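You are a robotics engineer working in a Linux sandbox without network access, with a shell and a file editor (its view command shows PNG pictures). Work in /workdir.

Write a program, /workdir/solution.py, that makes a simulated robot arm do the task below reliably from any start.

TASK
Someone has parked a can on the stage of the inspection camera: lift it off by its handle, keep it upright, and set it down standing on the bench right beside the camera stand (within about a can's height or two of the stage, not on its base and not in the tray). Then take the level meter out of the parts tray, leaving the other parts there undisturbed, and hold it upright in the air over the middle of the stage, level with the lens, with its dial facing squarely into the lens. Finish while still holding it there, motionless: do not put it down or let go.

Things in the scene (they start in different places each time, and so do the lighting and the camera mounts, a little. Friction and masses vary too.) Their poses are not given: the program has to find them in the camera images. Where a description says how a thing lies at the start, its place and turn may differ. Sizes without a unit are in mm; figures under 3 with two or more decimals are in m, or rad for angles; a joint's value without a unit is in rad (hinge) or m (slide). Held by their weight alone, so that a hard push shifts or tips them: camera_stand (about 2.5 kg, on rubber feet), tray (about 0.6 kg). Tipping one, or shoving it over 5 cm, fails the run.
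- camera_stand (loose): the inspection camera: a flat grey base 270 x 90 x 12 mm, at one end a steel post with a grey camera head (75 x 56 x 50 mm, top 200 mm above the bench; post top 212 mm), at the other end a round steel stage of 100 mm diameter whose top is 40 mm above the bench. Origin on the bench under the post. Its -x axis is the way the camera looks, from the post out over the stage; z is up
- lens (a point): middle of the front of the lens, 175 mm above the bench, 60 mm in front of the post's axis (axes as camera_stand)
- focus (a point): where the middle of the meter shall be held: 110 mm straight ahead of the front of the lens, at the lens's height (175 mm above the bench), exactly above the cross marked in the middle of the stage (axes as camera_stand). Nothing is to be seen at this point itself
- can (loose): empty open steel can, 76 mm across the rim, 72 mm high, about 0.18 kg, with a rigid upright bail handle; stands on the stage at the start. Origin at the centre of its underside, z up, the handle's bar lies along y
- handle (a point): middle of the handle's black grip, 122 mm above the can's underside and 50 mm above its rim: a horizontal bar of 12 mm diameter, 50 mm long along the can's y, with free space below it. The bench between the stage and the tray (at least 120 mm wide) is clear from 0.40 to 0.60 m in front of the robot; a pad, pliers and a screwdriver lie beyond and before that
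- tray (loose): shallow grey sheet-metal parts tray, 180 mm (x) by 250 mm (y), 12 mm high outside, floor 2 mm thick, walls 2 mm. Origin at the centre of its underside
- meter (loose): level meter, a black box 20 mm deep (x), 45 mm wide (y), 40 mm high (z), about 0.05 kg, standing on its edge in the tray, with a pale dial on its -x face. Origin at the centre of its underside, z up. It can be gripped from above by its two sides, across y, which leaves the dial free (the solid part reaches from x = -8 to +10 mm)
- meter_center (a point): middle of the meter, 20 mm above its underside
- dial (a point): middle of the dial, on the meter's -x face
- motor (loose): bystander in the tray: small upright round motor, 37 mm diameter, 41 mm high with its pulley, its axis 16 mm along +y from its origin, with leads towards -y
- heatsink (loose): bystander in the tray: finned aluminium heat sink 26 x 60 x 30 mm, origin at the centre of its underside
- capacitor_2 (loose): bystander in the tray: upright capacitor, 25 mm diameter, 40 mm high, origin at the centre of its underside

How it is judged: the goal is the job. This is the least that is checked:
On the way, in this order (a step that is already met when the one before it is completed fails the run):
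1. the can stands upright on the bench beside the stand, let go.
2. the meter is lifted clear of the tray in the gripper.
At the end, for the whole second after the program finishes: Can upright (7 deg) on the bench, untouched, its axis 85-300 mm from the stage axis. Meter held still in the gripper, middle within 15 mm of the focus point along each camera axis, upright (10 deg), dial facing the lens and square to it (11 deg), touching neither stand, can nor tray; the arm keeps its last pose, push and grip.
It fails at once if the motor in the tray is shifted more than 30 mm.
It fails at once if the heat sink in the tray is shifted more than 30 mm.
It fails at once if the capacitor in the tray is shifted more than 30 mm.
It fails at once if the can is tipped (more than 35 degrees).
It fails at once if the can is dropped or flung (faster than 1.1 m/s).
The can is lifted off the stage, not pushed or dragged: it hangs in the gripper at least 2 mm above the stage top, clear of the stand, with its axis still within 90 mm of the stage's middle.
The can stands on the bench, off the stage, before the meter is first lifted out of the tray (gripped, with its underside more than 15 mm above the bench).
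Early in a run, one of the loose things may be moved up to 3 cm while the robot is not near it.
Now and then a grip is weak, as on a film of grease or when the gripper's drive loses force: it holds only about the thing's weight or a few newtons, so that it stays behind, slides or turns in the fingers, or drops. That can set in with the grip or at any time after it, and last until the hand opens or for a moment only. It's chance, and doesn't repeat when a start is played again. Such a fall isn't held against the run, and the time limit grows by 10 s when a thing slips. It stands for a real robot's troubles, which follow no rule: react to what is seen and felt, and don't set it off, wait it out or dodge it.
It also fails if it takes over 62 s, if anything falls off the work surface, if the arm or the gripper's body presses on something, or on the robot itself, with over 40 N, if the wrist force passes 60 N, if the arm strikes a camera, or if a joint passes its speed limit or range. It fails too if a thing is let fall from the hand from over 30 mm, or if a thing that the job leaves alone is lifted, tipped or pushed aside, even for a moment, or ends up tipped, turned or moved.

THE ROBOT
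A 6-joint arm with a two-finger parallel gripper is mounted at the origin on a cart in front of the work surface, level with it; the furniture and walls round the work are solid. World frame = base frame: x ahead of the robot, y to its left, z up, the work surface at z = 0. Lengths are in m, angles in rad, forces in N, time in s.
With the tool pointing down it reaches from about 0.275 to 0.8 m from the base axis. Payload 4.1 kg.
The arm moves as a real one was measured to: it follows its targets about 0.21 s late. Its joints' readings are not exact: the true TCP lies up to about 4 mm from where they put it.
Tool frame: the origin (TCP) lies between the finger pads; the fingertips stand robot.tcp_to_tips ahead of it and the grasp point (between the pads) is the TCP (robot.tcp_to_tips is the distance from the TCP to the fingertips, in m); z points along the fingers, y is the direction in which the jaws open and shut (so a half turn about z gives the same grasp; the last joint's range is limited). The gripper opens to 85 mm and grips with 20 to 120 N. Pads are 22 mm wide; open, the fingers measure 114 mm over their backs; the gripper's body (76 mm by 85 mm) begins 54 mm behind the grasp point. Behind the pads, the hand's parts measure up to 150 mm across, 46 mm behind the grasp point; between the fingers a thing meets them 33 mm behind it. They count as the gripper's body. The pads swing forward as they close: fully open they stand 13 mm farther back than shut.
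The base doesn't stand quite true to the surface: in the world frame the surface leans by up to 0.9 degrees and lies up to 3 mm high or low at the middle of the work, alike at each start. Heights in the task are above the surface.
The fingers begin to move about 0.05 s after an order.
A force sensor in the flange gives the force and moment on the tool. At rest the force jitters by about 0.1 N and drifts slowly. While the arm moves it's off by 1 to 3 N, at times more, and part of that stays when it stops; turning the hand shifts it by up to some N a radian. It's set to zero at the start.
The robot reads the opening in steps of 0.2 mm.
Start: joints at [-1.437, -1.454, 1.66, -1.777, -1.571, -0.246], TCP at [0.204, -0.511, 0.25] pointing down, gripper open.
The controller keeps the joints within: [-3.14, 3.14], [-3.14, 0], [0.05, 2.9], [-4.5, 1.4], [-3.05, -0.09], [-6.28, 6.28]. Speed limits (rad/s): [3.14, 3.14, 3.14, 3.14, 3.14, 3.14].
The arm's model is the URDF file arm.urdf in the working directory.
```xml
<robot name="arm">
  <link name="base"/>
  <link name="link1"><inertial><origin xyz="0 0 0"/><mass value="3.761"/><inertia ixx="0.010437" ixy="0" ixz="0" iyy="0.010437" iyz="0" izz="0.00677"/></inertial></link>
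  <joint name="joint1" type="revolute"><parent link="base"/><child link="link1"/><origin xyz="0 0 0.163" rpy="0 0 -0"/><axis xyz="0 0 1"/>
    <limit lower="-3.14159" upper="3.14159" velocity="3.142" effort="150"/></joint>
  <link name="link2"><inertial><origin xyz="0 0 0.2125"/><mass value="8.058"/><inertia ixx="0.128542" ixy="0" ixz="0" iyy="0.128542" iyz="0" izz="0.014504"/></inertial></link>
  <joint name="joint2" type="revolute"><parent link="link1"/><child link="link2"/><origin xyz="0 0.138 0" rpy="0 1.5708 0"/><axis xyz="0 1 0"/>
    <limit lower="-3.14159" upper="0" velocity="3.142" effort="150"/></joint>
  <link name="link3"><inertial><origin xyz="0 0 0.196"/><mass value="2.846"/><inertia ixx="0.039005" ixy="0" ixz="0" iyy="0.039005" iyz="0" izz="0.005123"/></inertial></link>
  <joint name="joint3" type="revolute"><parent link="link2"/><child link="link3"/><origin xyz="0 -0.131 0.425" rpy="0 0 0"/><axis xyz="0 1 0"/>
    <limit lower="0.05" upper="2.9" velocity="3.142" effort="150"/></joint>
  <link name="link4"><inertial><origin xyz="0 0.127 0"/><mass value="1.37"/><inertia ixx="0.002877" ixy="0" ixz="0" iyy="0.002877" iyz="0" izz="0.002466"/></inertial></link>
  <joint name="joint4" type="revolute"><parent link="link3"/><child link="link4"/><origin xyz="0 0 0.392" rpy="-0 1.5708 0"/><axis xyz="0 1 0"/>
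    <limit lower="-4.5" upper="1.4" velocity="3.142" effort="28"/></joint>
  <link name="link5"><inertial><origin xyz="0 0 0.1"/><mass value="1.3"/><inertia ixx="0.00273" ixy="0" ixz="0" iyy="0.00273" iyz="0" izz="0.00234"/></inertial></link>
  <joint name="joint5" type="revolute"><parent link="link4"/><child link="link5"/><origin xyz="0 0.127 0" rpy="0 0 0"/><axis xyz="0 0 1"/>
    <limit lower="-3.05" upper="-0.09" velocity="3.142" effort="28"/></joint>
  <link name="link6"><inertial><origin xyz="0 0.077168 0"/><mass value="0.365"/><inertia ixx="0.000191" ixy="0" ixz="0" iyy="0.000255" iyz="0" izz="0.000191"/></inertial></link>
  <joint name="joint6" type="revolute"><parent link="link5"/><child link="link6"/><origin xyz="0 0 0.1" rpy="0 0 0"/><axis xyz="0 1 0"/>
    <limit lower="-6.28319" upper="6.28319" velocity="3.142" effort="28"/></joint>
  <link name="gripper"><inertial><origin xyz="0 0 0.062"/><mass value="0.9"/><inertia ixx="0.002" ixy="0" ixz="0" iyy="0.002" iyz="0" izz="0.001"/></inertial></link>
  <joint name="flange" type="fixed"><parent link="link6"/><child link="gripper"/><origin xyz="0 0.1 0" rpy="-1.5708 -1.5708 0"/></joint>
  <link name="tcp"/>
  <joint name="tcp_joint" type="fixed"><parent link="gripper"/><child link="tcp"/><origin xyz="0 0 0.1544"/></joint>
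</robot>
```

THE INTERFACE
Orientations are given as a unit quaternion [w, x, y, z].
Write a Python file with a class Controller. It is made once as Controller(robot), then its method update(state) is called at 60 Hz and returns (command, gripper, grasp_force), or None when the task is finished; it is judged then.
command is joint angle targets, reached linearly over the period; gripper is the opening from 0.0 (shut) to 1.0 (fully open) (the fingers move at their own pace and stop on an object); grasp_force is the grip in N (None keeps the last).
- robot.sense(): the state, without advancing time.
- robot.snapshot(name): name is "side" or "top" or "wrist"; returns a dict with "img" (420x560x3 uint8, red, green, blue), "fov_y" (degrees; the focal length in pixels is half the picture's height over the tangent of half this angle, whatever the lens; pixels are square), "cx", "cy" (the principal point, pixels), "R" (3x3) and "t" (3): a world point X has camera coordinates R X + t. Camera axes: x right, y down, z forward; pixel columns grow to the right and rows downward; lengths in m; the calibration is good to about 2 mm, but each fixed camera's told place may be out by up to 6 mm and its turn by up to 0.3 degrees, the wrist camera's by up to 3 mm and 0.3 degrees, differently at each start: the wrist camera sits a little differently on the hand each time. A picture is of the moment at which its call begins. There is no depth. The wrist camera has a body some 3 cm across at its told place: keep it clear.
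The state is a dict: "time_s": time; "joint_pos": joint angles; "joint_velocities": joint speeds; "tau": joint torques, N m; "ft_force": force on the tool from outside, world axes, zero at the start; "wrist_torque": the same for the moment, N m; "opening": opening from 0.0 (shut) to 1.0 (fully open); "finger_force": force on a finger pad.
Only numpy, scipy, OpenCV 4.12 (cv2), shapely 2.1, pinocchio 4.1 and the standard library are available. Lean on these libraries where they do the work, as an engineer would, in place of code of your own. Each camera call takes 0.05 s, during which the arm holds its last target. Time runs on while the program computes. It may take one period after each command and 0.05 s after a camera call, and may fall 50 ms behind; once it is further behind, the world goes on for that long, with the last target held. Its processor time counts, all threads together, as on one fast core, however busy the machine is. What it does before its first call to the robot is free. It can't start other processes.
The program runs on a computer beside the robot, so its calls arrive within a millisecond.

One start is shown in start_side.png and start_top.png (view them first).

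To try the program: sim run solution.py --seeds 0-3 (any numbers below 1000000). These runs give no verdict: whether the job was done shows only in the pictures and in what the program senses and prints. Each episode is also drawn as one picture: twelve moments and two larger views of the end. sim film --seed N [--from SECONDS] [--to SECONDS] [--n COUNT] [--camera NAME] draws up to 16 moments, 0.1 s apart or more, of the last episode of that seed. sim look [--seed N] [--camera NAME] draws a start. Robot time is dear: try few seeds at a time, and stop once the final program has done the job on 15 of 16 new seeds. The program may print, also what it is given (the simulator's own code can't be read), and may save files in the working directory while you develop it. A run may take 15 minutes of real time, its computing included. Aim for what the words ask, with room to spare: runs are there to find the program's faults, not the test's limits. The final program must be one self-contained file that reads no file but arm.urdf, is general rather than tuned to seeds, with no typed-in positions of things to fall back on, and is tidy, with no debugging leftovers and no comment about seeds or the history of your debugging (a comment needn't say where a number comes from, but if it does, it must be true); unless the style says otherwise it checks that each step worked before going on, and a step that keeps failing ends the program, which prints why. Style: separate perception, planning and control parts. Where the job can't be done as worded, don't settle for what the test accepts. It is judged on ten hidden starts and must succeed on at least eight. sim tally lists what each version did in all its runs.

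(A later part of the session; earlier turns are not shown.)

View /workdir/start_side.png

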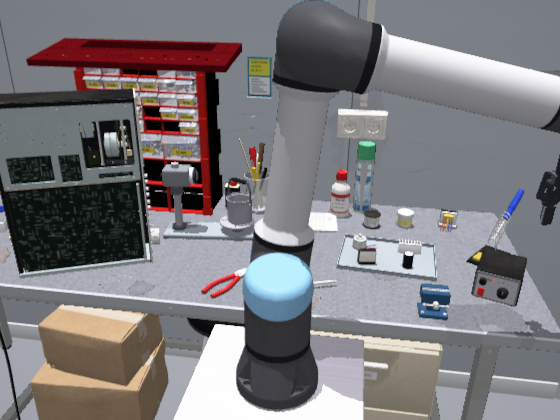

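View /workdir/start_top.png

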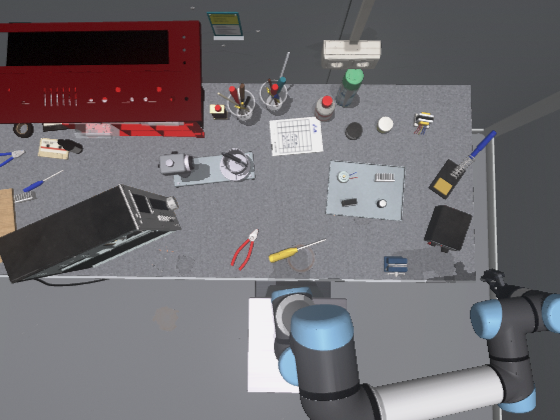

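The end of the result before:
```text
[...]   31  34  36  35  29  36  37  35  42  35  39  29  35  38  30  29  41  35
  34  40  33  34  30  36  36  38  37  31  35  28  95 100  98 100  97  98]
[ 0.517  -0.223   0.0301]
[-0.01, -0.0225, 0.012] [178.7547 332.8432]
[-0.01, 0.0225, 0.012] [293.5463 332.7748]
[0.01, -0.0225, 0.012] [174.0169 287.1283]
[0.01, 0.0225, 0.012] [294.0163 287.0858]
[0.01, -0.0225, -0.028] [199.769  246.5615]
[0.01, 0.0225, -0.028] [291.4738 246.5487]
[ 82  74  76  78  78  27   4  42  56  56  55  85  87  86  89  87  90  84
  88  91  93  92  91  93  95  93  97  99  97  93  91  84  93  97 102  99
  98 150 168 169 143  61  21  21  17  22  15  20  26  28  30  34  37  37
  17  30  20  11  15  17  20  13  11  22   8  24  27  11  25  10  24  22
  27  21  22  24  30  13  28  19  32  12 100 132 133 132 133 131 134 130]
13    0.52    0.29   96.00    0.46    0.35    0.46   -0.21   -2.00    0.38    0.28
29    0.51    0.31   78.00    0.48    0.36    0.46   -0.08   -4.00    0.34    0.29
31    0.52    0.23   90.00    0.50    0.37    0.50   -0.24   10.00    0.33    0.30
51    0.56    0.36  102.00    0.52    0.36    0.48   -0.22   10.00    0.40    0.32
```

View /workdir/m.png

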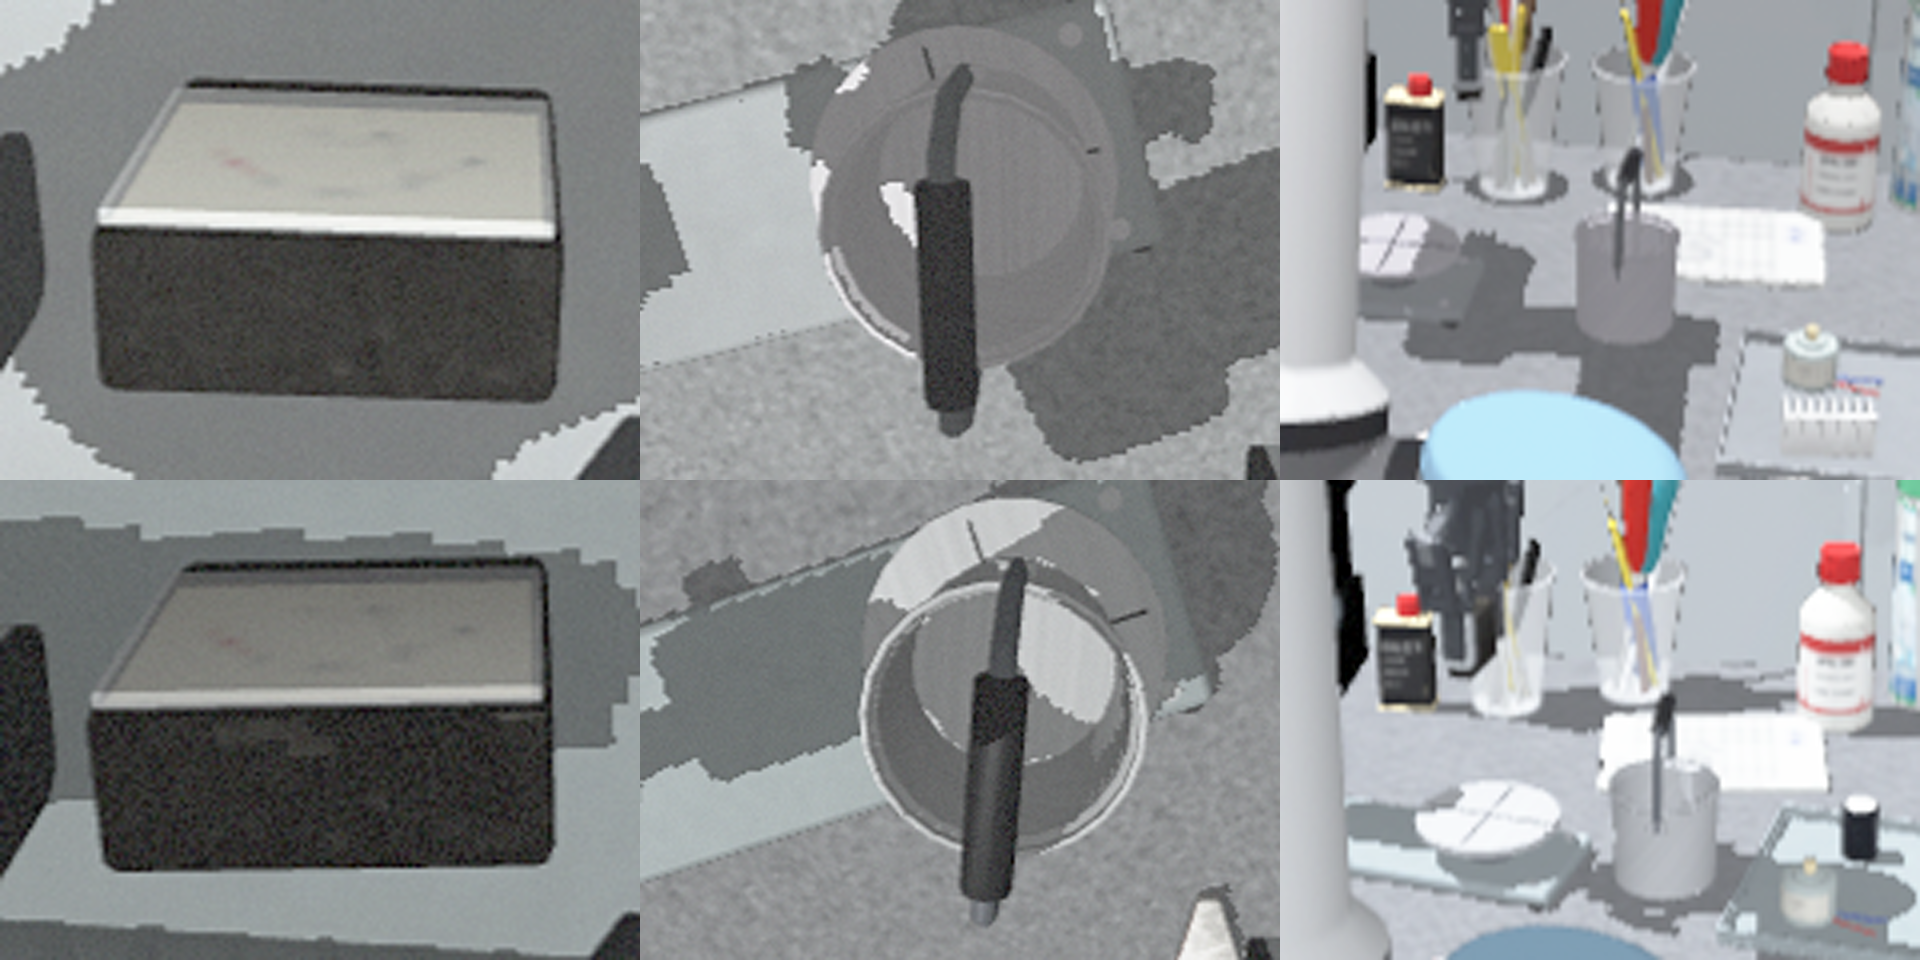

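```bash
cd /workdir; cat > solution.py <<'E'
"""Clear the inspection stage of its can, then present the level meter to the lens.

Perception fits edge models of the known shapes to camera pictures, planning turns the
found poses into tool poses, and control moves the arm and checks each step.
Poses are pinocchio SE3 objects in the world frame; units are m, rad, N and s.
"""
from dataclasses import dataclass
from functools import cache
from itertools import product
from typing import NamedTuple

import cv2
import numpy as np
import pinocchio as pin
import shapely
from scipy.interpolate import CubicSpline
from scipy.ndimage import map_coordinates

cv2.setNumThreads(1)

# Sizes of the things, each in its own frame. The meter's frame is at its middle.
BASE_X, BASE_HALF_WIDTH, BASE_TOP = (-0.230, 0.040), 0.045, 0.012
HEAD_X, HEAD_HALF_WIDTH, HEAD_TOP = (-0.043, 0.032), 0.028, 0.200
POST_RADIUS, POST_TOP = 0.0105, 0.212
LENS_X, LENS_RADIUS = (-0.060, -0.049), 0.018
STAGE_X, STAGE_RADIUS, STAGE_TOP, CROSS_ARM = -0.170, 0.050, 0.040, 0.045
FOCUS = np.array([STAGE_X, 0.0, 0.175])
CAN_RADIUS, CAN_HEIGHT = 0.038, 0.072
HANDLE_HEIGHT, HANDLE_RADIUS, HANDLE_HALF_LENGTH = 0.122, 0.006, 0.025
TRAY_HALF, TRAY_RIM, TRAY_FLOOR, PARTS_TOP = (0.090, 0.125), 0.012, 0.002, 0.044
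METER_HALF = np.array([0.010, 0.0225, 0.020])
METER_CASE = np.array([[-0.008, 0.010], [-0.0225, 0.0225], [-0.020, 0.020]])
DIAL_X, DIAL_HALF = -0.009, (0.0205, 0.018)

STROKE = 0.085
WORK_CENTRE, WORK_REACH = np.array([0.52, 0.0]), (0.20, 0.45)  # where the arm can work on the bench
CLEAR_STRIP_X = (0.40, 0.60)  # the bench between stage and tray is clear in this range
PERIOD = 1 / 60
UP = np.array([0.0, 0.0, 1.0])
TOOL_DOWN = np.diag([1.0, -1.0, -1.0])


class StepFailed(Exception):
    """A step of the job could not be done; the message says why."""


def turn(axis, angle):
    return pin.exp3(np.asarray(axis, float) * angle)


def level_pose(position, yaw):
    return pin.SE3(turn(UP, yaw), np.array(position, float))


def shifted(pose, offset):
    return pin.SE3(pose.rotation, pose.translation + offset)


def apply(pose, points):
    return np.asarray(points, float) @ pose.rotation.T + pose.translation


def heading(vector):
    return np.arctan2(vector[1], vector[0])


def yaw_of(pose):
    return heading(pose.rotation[:, 0])


def tilt_of(pose):
    return np.arccos(np.clip(pose.rotation[2, 2], -1, 1))


def angle_between(first, second):
    return np.linalg.norm(pin.log3(first.rotation.T @ second.rotation))


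def unit(vector):
    return vector / np.linalg.norm(vector, axis=-1, keepdims=True)


def fan(middle, reach_deg, step_deg):
    return middle + np.radians(np.arange(-reach_deg, reach_deg + 0.01, step_deg))


def rectangle(x_range, half_width, height):
    (x0, x1), y = x_range, half_width
    return np.array([[x0, -y, height], [x1, -y, height], [x1, y, height], [x0, y, height]])


def hand_boxes(gap):
    """Corners of the boxes that enclose the fingers and the gripper's body, in the tool frame."""
    inner, tips = gap / 2, 0.020 - 0.013 * (gap / STROKE) ** 2
    finger = [((-0.012, 0.012), (inner, inner + 0.014), (-0.026, tips)),
              ((-0.016, 0.016), (inner, inner + 0.034), (-0.054, -0.022)),
              ((-0.020, 0.020), (0.0, 0.075), (-0.075, -0.040))]
    boxes = [np.array(list(product(*box))) * [1, side, 1] for box in finger for side in (-1, 1)]
    return boxes + [np.array(list(product((-0.038, 0.038), (-0.043, 0.043), (-0.100, -0.054))))]


# ======================================================================================
# Perception
# ======================================================================================

# A model is a function of the camera's place in the thing's frame. It returns a list of parts, each
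# with one row per sample: point (3), tangent (3) and kind. An edge sample is BRIGHT or DARK to the
# left of its tangent, or EITHER; a surface sample is PLAIN (smooth), BLACK or PALE.
DARK, EITHER, BRIGHT, PLAIN, BLACK, PALE = -1, 0, 1, 2, 3, 4


def segment(start, end, count, kind):
    start, end = np.array(start, float), np.array(end, float)
    rows = np.empty((count, 7))
    rows[:, :3] = start + (np.arange(count)[:, None] + 0.5) / count * (end - start)
    rows[:, 3:6], rows[:, 6] = unit(end - start), kind
    return rows


def outline(corners, spacing, kind):
    return np.vstack([segment(a, b, max(2, round(np.linalg.norm(b - a) / spacing)), kind)
                      for a, b in zip(corners, np.roll(corners, -1, axis=0))])


def circle(x, height, radius, count, kind):
    angle = np.arange(count) * 2 * np.pi / count
    cos, sin, zero = np.cos(angle), np.sin(angle), np.zeros(count)
    return np.c_[x + radius * cos, radius * sin, zero + height, -sin, cos, zero, zero + kind]


STAGE_EDGE = circle(STAGE_X, STAGE_TOP, STAGE_RADIUS, 48, BRIGHT)
BASE_EDGE = outline(rectangle(BASE_X, BASE_HALF_WIDTH, BASE_TOP), 0.012, EITHER)


def stand_model(eye):
    """The whole stand, as seen from high above."""
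    head = outline(rectangle(HEAD_X, HEAD_HALF_WIDTH, HEAD_TOP - 0.004), 0.010, EITHER)
    post = circle(0, POST_TOP, POST_RADIUS, 16, BRIGHT)
    lens = outline(rectangle(LENS_X, LENS_RADIUS, FOCUS[2] + 0.006), 0.008, DARK)
    return [STAGE_EDGE, BASE_EDGE, head, np.vstack([post, lens])]


def empty_stage_model(eye):
    """The stand's stage with its cross, and the base, as seen from close by."""
    line = 0.001
    along = rectangle((STAGE_X - CROSS_ARM, STAGE_X + CROSS_ARM), line, STAGE_TOP)
    across = rectangle((STAGE_X - line, STAGE_X + line), CROSS_ARM, STAGE_TOP)
    return [STAGE_EDGE, BASE_EDGE, outline(along, 0.007, DARK), outline(across, 0.007, DARK)]


def tray_model(eye):
    outer = rectangle((-TRAY_HALF[0], TRAY_HALF[0]), TRAY_HALF[1], TRAY_RIM)
    inner = outer - 0.004 * np.sign(outer)
    sides = [np.vstack([segment(outer[k - 1], outer[k], 20, EITHER),
                        segment(inner[k - 1], inner[k], 20, BRIGHT)]) for k in range(4)]
    floor = np.vstack([outline(outer * [share, share, 1], 0.020, PLAIN) for share in (0.2, 0.5, 0.85)])
    return sides + [floor]


def can_model(eye):
    start, end = (np.array([0, y, HANDLE_HEIGHT]) for y in (-HANDLE_HALF_LENGTH, HANDLE_HALF_LENGTH))
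    side = HANDLE_RADIUS * unit(np.cross(end - start, eye - start))
    # The grip's end that lies farther from the camera is seen by its upper rim.
    ends = [segment(tip + lift - way * side, tip + lift + way * side, 8, DARK)
            for tip, way in ((start, 1), (end, -1))
            for lift in [0.004 * UP * np.sign((eye[1] - tip[1]) * way + 0.5)]]
    grip = np.vstack([segment(start + side, end + side, 20, DARK),
                      segment(end - side, start - side, 20, DARK), *ends])
    rim = np.vstack([circle(0, CAN_HEIGHT, CAN_RADIUS, 40, EITHER),
                     circle(0, CAN_HEIGHT, CAN_RADIUS - 0.002, 40, DARK)])
    return [rim, grip, segment(start, end, 12, BLACK)]


def meter_model(eye):
    """The black case's contour with the dial's border, and the tones of the faces in sight."""
    middle, half = METER_CASE.mean(axis=1), np.diff(METER_CASE)[:, 0] / 2
    faces = np.vstack([np.eye(3), -np.eye(3)])
    facing = ((unit(eye - middle - faces * half)) * faces).sum(axis=1)
    edges, tones = [], []
    for first, second in product(range(6), repeat=2):
        dial_next = second == 3 and facing[second] > 0
        if first % 3 != second % 3 and facing[first] > 0 and (facing[second] <= 0 or dial_next):
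            point = middle + (faces[first] + faces[second]) * half
            way = 0.9 * np.cross(faces[first], faces[second]) * half
            edges.append(segment(point - way, point + way, round(np.abs(way).max() / 0.0017), DARK))
    if facing[3] > 0.15:
        corners = [[DIAL_X, y * DIAL_HALF[0], z * DIAL_HALF[1]] for y, z in ((1, -1), (-1, -1), (-1, 1), (1, 1))]
        edges.append(outline(np.array(corners), 0.005, BRIGHT))
    for face in np.flatnonzero(facing > 0.15):
        point = middle + faces[face] * half
        for axis in {0, 1, 2} - {face % 3}:
            way = 0.6 * faces[axis] * half
            tones.append(segment(point - way, point + way, 5, PALE if face == 3 else BLACK))
    return [np.vstack(edges), np.vstack(tones)]


def resting(rotation):
    """The meter's frame, so turned, seen from a level frame on the surface that carries it."""
    return pin.SE3(rotation, UP * (np.abs(rotation[2]) @ METER_HALF))


STANDING = resting(np.eye(3))
FALLEN = [resting(turn(axis, angle)) for axis, angle in
          (((0, 1, 0), np.pi / 2), ((0, 1, 0), -np.pi / 2), ((1, 0, 0), np.pi / 2))]


def placed(model, frame):
    """The model as seen from a frame in which it has the given pose."""
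    def moved(eye):
        return [np.c_[apply(frame, part[:, :3]), part[:, 3:6] @ frame.rotation.T, part[:, 6]]
                for part in model(frame.actInv(eye))]
    return moved


class View:
    """One calibrated picture."""

    def __init__(self, shot):
        self.colour = shot["img"]
        self.gray = cv2.cvtColor(self.colour, cv2.COLOR_RGB2GRAY).astype(np.float32)
        focal = self.gray.shape[0] / 2 / np.tan(np.radians(shot["fov_y"]) / 2)
        intrinsics = np.array([[focal, 0, shot["cx"]], [0, focal, shot["cy"]], [0, 0, 1]])
        self.matrix = intrinsics @ np.c_[shot["R"], shot["t"]]
        self.eye = -np.asarray(shot["R"]).T @ shot["t"]
        smooth = cv2.GaussianBlur(self.gray, (0, 0), 0.6)
        # On a log scale an edge is nearly as strong in shadow as in light.
        self.level = np.log(smooth + 25)
        self.black = 1 / (1 + (smooth / (0.42 * np.percentile(smooth[::4, ::4], 70))) ** 4).astype(np.float32)
        self.usable = np.zeros(self.gray.shape, np.uint8)
        self.usable[3:-3, 3:-3] = 1

    def project(self, points):
        scaled = points @ self.matrix[:, :3].T + self.matrix[:, 3]
        return scaled[..., :2] / np.maximum(scaled[..., 2:], 1e-3)

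    def hide(self, corners):
        """Leave out of every fit what is covered by the convex body with these corners."""
        hull = cv2.convexHull(np.clip(self.project(corners), -5000, 5000).astype(np.int32))
        cv2.fillConvexPoly(self.usable, hull, 0)

    @staticmethod
    def sample(image, pixels, order=1):
        return map_coordinates(image, [pixels[..., 1], pixels[..., 0]], order=order, mode="nearest")

    def rectify(self, image, corner, height, cell, size):
        """The image as it would lie on a level plane: columns along x, rows along y."""
        plane = np.array([[cell, 0, corner[0]], [0, cell, corner[1]], [0, 0, height], [0, 0, 1]])
        return cv2.warpPerspective(image, self.matrix @ plane, tuple(size),
                                   flags=cv2.WARP_INVERSE_MAP | cv2.INTER_LINEAR,
                                   borderMode=cv2.BORDER_REPLICATE)


class Fit(NamedTuple):
    pose: pin.SE3
    quality: float  # 0 to 1


def search(view, model, centre, reach, yaws, cell):
    """Try a model at every yaw and every place of a level grid round centre; return the best."""
    bins, unseen = 24, 0.15
    half = np.ceil(np.broadcast_to(reach, 2) / cell).astype(int)
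    columns, rows = 2 * half + 1
    margin = int(np.linalg.norm(np.vstack(model(10 * UP))[:, :2], axis=1).max() / cell) + 6
    corner, size = centre[:2] - (half + margin) * cell, 2 * (half + margin) + 1

    @cache
    def layer(level):
        plane, black, seen = (view.rectify(image, corner, centre[2] + level, cell, size)
                              for image in (view.level, view.black, view.usable))
        plane = cv2.GaussianBlur(plane, (0, 0), 0.6)
        gx, gy = (cv2.Sobel(plane, cv2.CV_32F, *order, scale=1 / 8) for order in ((1, 0), (0, 1)))
        norm = np.hypot(gx, gy) + 1e-6
        return gx / norm, gy / norm, norm, black, seen > 0

    @cache
    def response(level, direction, kind):
        ux, uy, norm, black, seen = layer(level)
        if kind == PLAIN:
            value = 1 / (1 + (cv2.blur(norm, (3, 3)) / 0.005) ** 4)
        elif kind in (BLACK, PALE):
            value = black if kind == BLACK else 1 - black
        else:
            angle = 2 * np.pi * direction / bins
            along = ux * float(np.cos(angle)) + uy * float(np.sin(angle))
            along = along if kind == EITHER else np.maximum(along * kind, 0)
            value = np.square(np.square(along)) * norm / (norm + 0.02)
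        return np.where(seen, value, np.float32(unseen))

    best = Fit(None, -1.0)
    for yaw in yaws:
        frame = level_pose(centre, yaw)
        parts = model(frame.actInv(view.eye))
        product_of_shares = np.ones((rows, columns), np.float32)
        for part in parts:
            part = part[np.abs(part[:, 5]) < 0.5]
            offsets = np.rint(part[:, :3] @ frame.rotation.T / cell).astype(int)[:, :2] + margin
            left = np.arctan2(part[:, 4], part[:, 3]) + yaw + np.pi / 2
            directions = np.rint(left * bins / (2 * np.pi)).astype(int) % bins * (part[:, 6] <= BRIGHT)
            levels = np.rint(part[:, 2] / 0.002) * 0.002
            total = np.zeros((rows, columns), np.float32)
            for (x, y), *key in zip(offsets.tolist(), levels.tolist(), directions.tolist(), part[:, 6].tolist()):
                total += response(*key)[y:y + rows, x:x + columns]
            product_of_shares *= total / len(part) + 0.01
        # The geometric mean asks for support from every part.
        _, peak, _, place = cv2.minMaxLoc(product_of_shares)
        quality = peak ** (1 / len(parts))
        if quality > best.quality:
            best = Fit(shifted(frame, np.r_[(place - half) * cell, 0]), quality)
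    return best


def nearest_edges(view, edges, pose, radius):
    """For each visible sample: its point, picture normal, pixels to the edge found, and weight."""
    points = apply(pose, edges[:, :3])
    pixels = view.project(points)
    tangents = unit(view.project(points + 1e-4 * edges[:, 3:6] @ pose.rotation.T) - pixels)
    seen = view.sample(view.usable, pixels, order=0) > 0
    points, pixels, kinds = points[seen], pixels[seen], edges[seen, 6:]
    normals = np.c_[tangents[seen, 1], -tangents[seen, 0]]
    steps = np.arange(-radius - 1, radius + 1.01, 0.5)
    profile = view.sample(view.level, pixels[:, None] + steps[:, None] * normals[:, None])
    slope = profile[:, 2:] - profile[:, :-2]
    slope = np.where(kinds == EITHER, np.abs(slope), slope * kinds)
    inner, places = slope[:, 1:-1], steps[2:-2]
    peaks = np.where((inner >= slope[:, :-2]) & (inner >= slope[:, 2:]), np.maximum(inner, 0), 0)
    pick = np.argmax(np.sqrt(peaks) * np.exp(-0.5 * (places / radius) ** 2), axis=1)
    index = np.arange(len(pick))
    before, at, after = (slope[index, pick + k] for k in range(3))
    shift = np.clip(0.5 * (after - before) / np.maximum(2 * at - before - after, 1e-6), -1, 1)
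    weight = np.clip((peaks[index, pick] - 0.02) / 0.08, 0, 1)
    return points, normals, places[pick] + 0.5 * shift, weight


def refine(views, model, start, slack, radii=(4, 3, 3, 2, 2)):
    """Pull a pose onto the edges in the views; the quality is the share of edges that agree.

    slack is the prior's standard deviation for shifts along and turns about the thing's own axes.
    """
    pose = start.copy()
    prior = np.diag(1 / np.square(slack))
    for radius in radii:
        hessian, gradient = prior.copy(), -prior @ pin.log6(start.actInv(pose)).vector
        agreeing = total = 0
        for view in views:
            edges = np.vstack(model(pose.actInv(view.eye)))
            edges = edges[edges[:, 6] <= BRIGHT]
            points, normals, misses, weights = nearest_edges(view, edges, pose, radius)
            axes = pose.rotation.T
            motions = [*axes, *(np.cross(axis, points - pose.translation) for axis in axes)]
            pixels = view.project(points)
            jacobian = np.stack([((view.project(points + 1e-5 * motion) - pixels) * normals).sum(axis=1)
                                 for motion in motions], axis=1) / 1e-5
            agreeing += (weights * (np.abs(misses) < 1.5)).sum()
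            total += max(len(points), len(edges) / 2)
            weights = weights / (1 + (misses / (0.5 * radius)) ** 2)
            hessian += jacobian.T @ (jacobian * weights[:, None])
            gradient += jacobian.T @ (weights * misses)
        pose = pose * pin.exp6(np.linalg.solve(hessian, gradient))
    return Fit(pose, agreeing / total)
E
cat > dev/t2.py <<'E'
import sys,pickle,time,glob; sys.path.insert(0,'.')
from solution import *
np.set_printoptions(precision=4,suppress=True)
m=pin.buildModelFromUrdf('arm.urdf'); d=m.createData(); F=m.getFrameId('tcp')
def fk(q):
    pin.framesForwardKinematics(m,d,np.array(q)); return d.oMf[F].copy()
def V(c):
    v=View(c); v.tool=fk(c['st']['joint_pos'])
    if c['name']=='wrist':
        for b in hand_boxes(c['st']['opening']*STROKE): v.hide(apply(v.tool,b))
    return v
def pic(v,*mp,S=1):
    im=v.colour[...,::-1].copy(); im[v.usable==0,1]+=50
    im=cv2.resize(im,None,fx=S,fy=S,interpolation=cv2.INTER_CUBIC)
    for model,pose in mp:
        e=np.vstack(model(pose.actInv(v.eye)))
        for p,k in zip(v.project(apply(pose,e[:,:3])),e[:,6]): cv2.circle(im,tuple(np.rint((p+.5)*S-.5).astype(int).tolist()),1,(0,0,255) if k<2 else (255,255,0),-1)
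    return im
def show(n,f): print(n,f.pose.translation,np.degrees(pin.rpy.matrixToRpy(f.pose.rotation)).round(1),round(f.quality,2)); return f.pose
if __name__=='__main__':
  out=[]
  for f in ['d_6280','d_7189']:
    L,tr=pickle.load(open(f'data/{f}.pkl','rb')); W=[V(c) for c in L]; t=time.process_time()
    c0=np.r_[WORK_CENTRE,0]
    st=show('st',search(W[0],stand_model,c0,WORK_REACH,fan(0,180,3),.0035))
    ty=show('ty',search(W[0],tray_model,c0,WORK_REACH,fan(0,90,2),.0035))
    cn=show('cn',search(W[0],can_model,st.act(np.array([STAGE_X,0,.04])),.03,fan(0,90,6),.002)); print(time.process_time()-t)
    cn=show('cn',search(W[1],can_model,cn.translation,.045,fan(0,90,4),.0015))
    cn=show('cn',refine([W[1]],can_model,cn,[.01,.01,.001,.002,.002,.1]))
    show('cn free',refine([W[1]],can_model,cn,[.01,.01,.005,.05,.05,.1]))
    show('cn close',refine([W[2]],can_model,cn,[.01,.01,.001,.002,.002,.1]))
    out.append(pic(W[1],(can_model,cn),S=2)[100:700,100:900])
    s2=show('st',search(W[6],empty_stage_model,st.translation,.05,fan(yaw_of(st),6,1.5),.0015))
    s2=show('st',refine([W[6]],empty_stage_model,s2,[.01,.01,.003,.003,.003,.1]))
    t2=show('ty',search(W[6],tray_model,ty.translation,.045,fan(yaw_of(ty),6,2),.002))
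    show('ty',search(W[7],tray_model,ty.translation,.045,fan(yaw_of(ty),6,2),.002))
    s3=show('st',search(W[12],empty_stage_model,s2.translation,.02,fan(yaw_of(st),6,1.5),.0015))
    s3=show('st',refine([W[12]],empty_stage_model,s3,[.01,.01,.003,.003,.003,.1]))
    out.append(cv2.resize(pic(W[6],(empty_stage_model,s2),(tray_model,t2),S=2),(800,600)))
    t=time.process_time()
    mm=placed(meter_model,STANDING)
    me=show('me',search(W[7],mm,t2.translation+[0,0,.002],(.09,.11),fan(0,180,6),.002))
    me=show('me',search(W[8],mm,me.translation,.015,fan(0,180,4),.001))*STANDING; print(time.process_time()-t)
    sl=[.005,.005,.002,.003,.003,.1]
    me=show('me',refine([W[8]],meter_model,me,sl))
    m2=show('me2',refine([W[8],W[9]],meter_model,me,sl))
    h=W[10].tool.actInv(m2)
    for i in (10,11,12):
        r=refine([W[i]],meter_model,W[i].tool*h,[.003,.003,.005,.02,.1,.02],(8,5,3,2,2)); show('held',Fit(W[i].tool.actInv(r.pose),r.quality))
    out.append(pic(W[12],(meter_model,r.pose),(empty_stage_model,s3),S=2)[100:700,100:900])
  cv2.imwrite('m.png',np.vstack([np.hstack(out[i:i+2]) for i in (0,2,4)]))
E
python3 dev/t2.py
```

View /workdir/m.png

```text
st [0.555  0.3955 0.    ] [ 0. -0. 93.] 0.51
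ty [ 0.45  -0.161  0.   ] [ 0. -0.  2.] 0.62
cn [0.5619 0.2197 0.04  ] [ 0. -0. 78.] 0.53
0.649009449
cn [0.5634 0.2272 0.04  ] [ 0. -0. 78.] 0.67
cn [0.5646 0.2271 0.0411] [-0.  -0.  78.6] 0.63
cn free [0.5662 0.2279 0.0445] [-0.3 -0.8 78.5] 0.63
cn close [0.5645 0.2271 0.0427] [-0.  -0.1 77. ] 0.37
st [0.5595 0.4075 0.    ] [ 0.  -0.  91.5] 0.6
st [0.5578 0.4035 0.0049] [-0.1  0.  92.4] 0.88
ty [ 0.458 -0.151  0.   ] [ 0. -0.  0.] 0.36
ty [ 0.454 -0.157  0.   ] [ 0. -0.  0.] 0.68
st [0.5548 0.402  0.0049] [ 0. -0. 93.] 0.55
st [0.5565 0.4027 0.0032] [-0.  -0.  92.5] 0.79
me [ 0.418 -0.217  0.002] [ 0. -0. 18.] 0.81
me [ 0.417 -0.215  0.002] [ 0. -0. 16.] 0.77
0.1339238039999997
me [ 0.4168 -0.2151  0.0195] [ 0.  -0.  18.3] 0.56
me2 [ 0.4171 -0.2148  0.0204] [ 0.1 -0.2 18. ] 0.51
held [-0.0014  0.0003  0.0043] [ 179.7   -9.1 -177.8] 0.44
held [-0.0015  0.0002  0.0045] [ 179.7   -9.1 -177.8] 0.45
held [-0.0013  0.0002  0.0037] [ 179.6   -9.4 -177.7] 0.48
st [0.5375 0.315  0.    ] [ 0. -0. 78.] 0.51
ty [ 0.485 -0.161  0.   ] [  0.   0. -10.] 0.51
cn [0.4982 0.1487 0.04  ] [ 0. -0. 54.] 0.64
0.652326671
cn [0.4952 0.1502 0.04  ] [ 0. -0. 58.] 0.69
cn [0.4956 0.15   0.0404] [ 0.  -0.1 54.8] 0.87
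cn free [0.4961 0.151  0.0412] [ 0.2 -0.7 54.7] 0.88
cn close [0.4957 0.1506 0.041 ] [ 0.  -0.1 53. ] 0.74
st [0.5345 0.3135 0.    ] [ 0. -0. 78.] 0.64
st [0.5353 0.3132 0.0002] [-0.1  0.  78. ] 0.85
ty [ 0.485 -0.155  0.   ] [  0.   0. -10.] 0.45
ty [ 0.487 -0.159  0.   ] [  0.   0. -10.] 0.58
st [0.5368 0.3102 0.0002] [ 0. -0. 78.] 0.54
st [0.537  0.3107 0.0008] [-0.   0.  77.9] 0.72
me [ 0.517 -0.221  0.002] [ 0.  0. -6.] 0.84
me [ 0.516 -0.222  0.002] [ 0.  0. -4.] 0.83
0.113484154
me [ 0.5166 -0.2231  0.0183] [ 0.   0.  -4.8] 0.61
me2 [ 0.5173 -0.2232  0.0168] [ 0.1 -0.  -4.7] 0.55
held [-0.0013  0.0008  0.0055] [-180.   -10.2  179. ] 0.5
held [-0.0012  0.0008  0.0055] [-179.9   -9.8  179.2] 0.5
held [-0.0014  0.0007  0.0056] [-179.8   -9.9  179.1] 0.49
```

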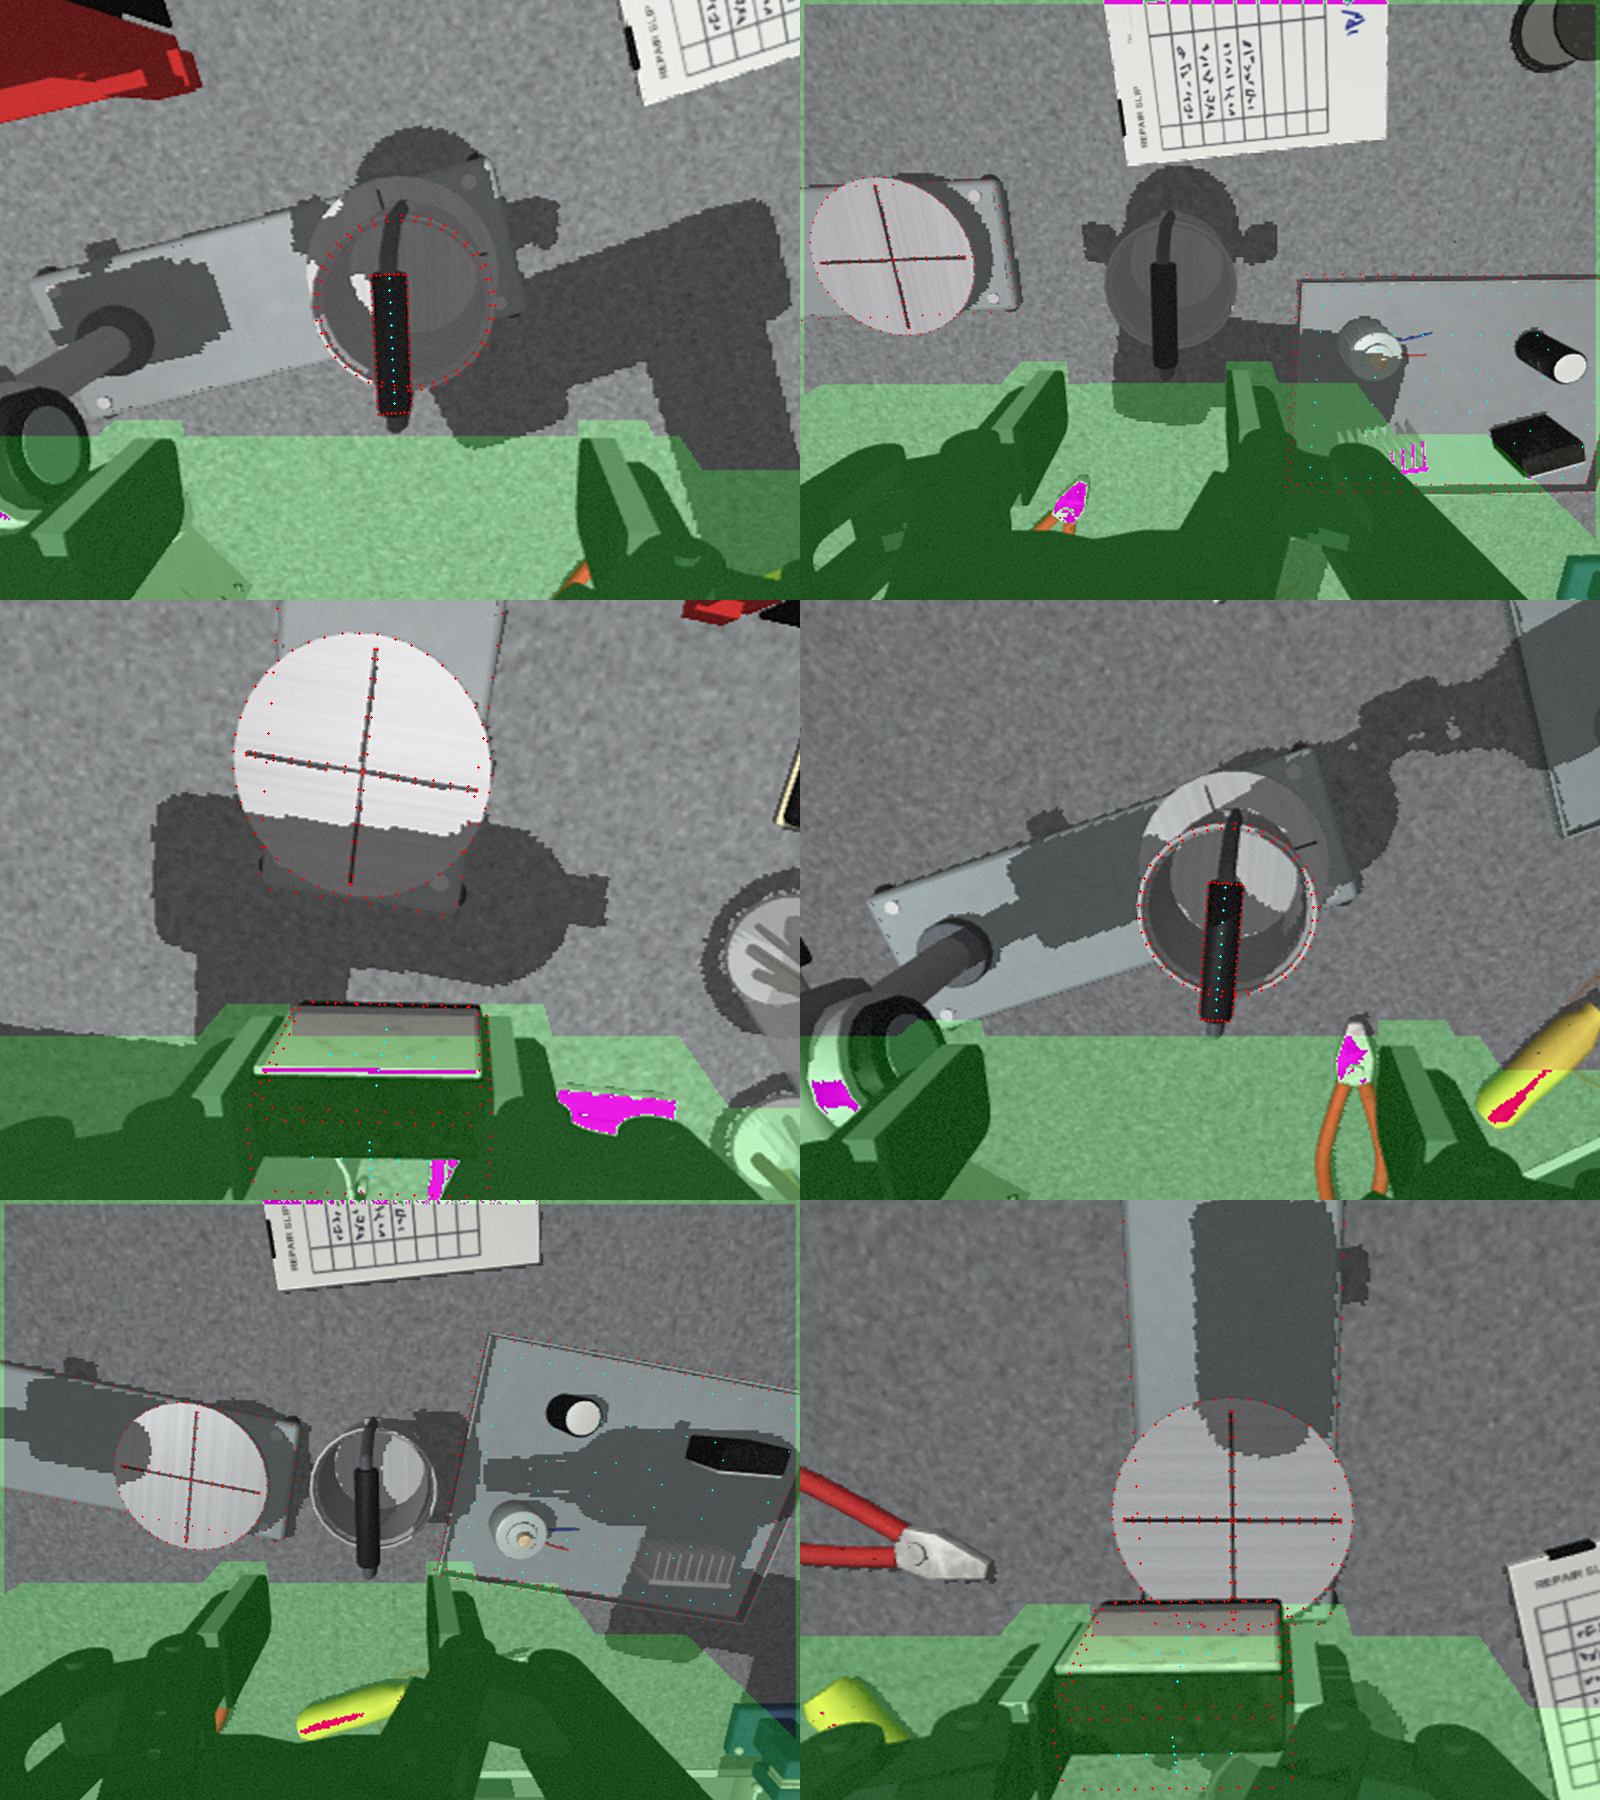

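```bash
cd /workdir; python3 - <<'E'
s=open('solution.py').read()
a=s.index("def hand_boxes"); b=s.index("# ====",a)
s=s[:a]+'''def finger_boxes(gap):
    """Corners of the boxes that enclose the pads and their links, in the tool frame."""
    inner, tips = gap / 2, 0.020 - 0.013 * (gap / STROKE) ** 2
    boxes = [((-0.012, 0.012), (inner, inner + 0.012), (-0.026, tips)),
             ((-0.014, 0.014), (inner + 0.004, inner + 0.034), (-0.060, -0.018)),
             ((-0.016, 0.016), (0.0, 0.075), (-0.085, -0.055))]
    return [np.array(list(product(*box))) * [1, side, 1] for box in boxes for side in (-1, 1)]


'''+s[b:]
open('solution.py','w').write(s)
E
sed -i 's/hand_boxes/finger_boxes/; s/out.append(pic(W\[12\].*/out.append(pic(W[12],(meter_model,r.pose),S=5)[1125:1725,780:1580]); out[-3]=pic(W[8],(meter_model,me),S=6)[1050:1650,1100:1900]/' dev/t2.py; python3 dev/t2.py | grep -E "^(me|held)"
```

View /workdir/m.png

```text
me [ 0.418 -0.217  0.002] [ 0. -0. 18.] 0.81
me [ 0.417 -0.215  0.002] [ 0. -0. 16.] 0.77
me [ 0.4168 -0.2151  0.0195] [ 0.  -0.  18.3] 0.56
me2 [ 0.4164 -0.2148  0.02  ] [ 0.1 -0.  19. ] 0.57
held [-0.0012  0.0004  0.0116] [ 178.9    2.  -178.1] 0.66
held [-0.0013 -0.0004  0.0118] [-180.     2.  -178.6] 0.61
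held [-0.0015 -0.0004  0.0121] [ 179.8    2.1 -178.5] 0.64
me [ 0.517 -0.221  0.002] [ 0.  0. -6.] 0.84
me [ 0.516 -0.222  0.002] [ 0.  0. -4.] 0.83
me [ 0.5166 -0.2231  0.0183] [ 0.   0.  -4.8] 0.61
me2 [ 0.5168 -0.2231  0.0183] [ 0.1 -0.1 -4.8] 0.64
held [-0.0007  0.0006  0.0125] [179.2   1.8 179.6] 0.67
held [-0.0006  0.0007  0.0123] [179.3   2.  179.8] 0.67
held [-0.0004  0.0005  0.0119] [179.3   2.2 179.7] 0.71
```

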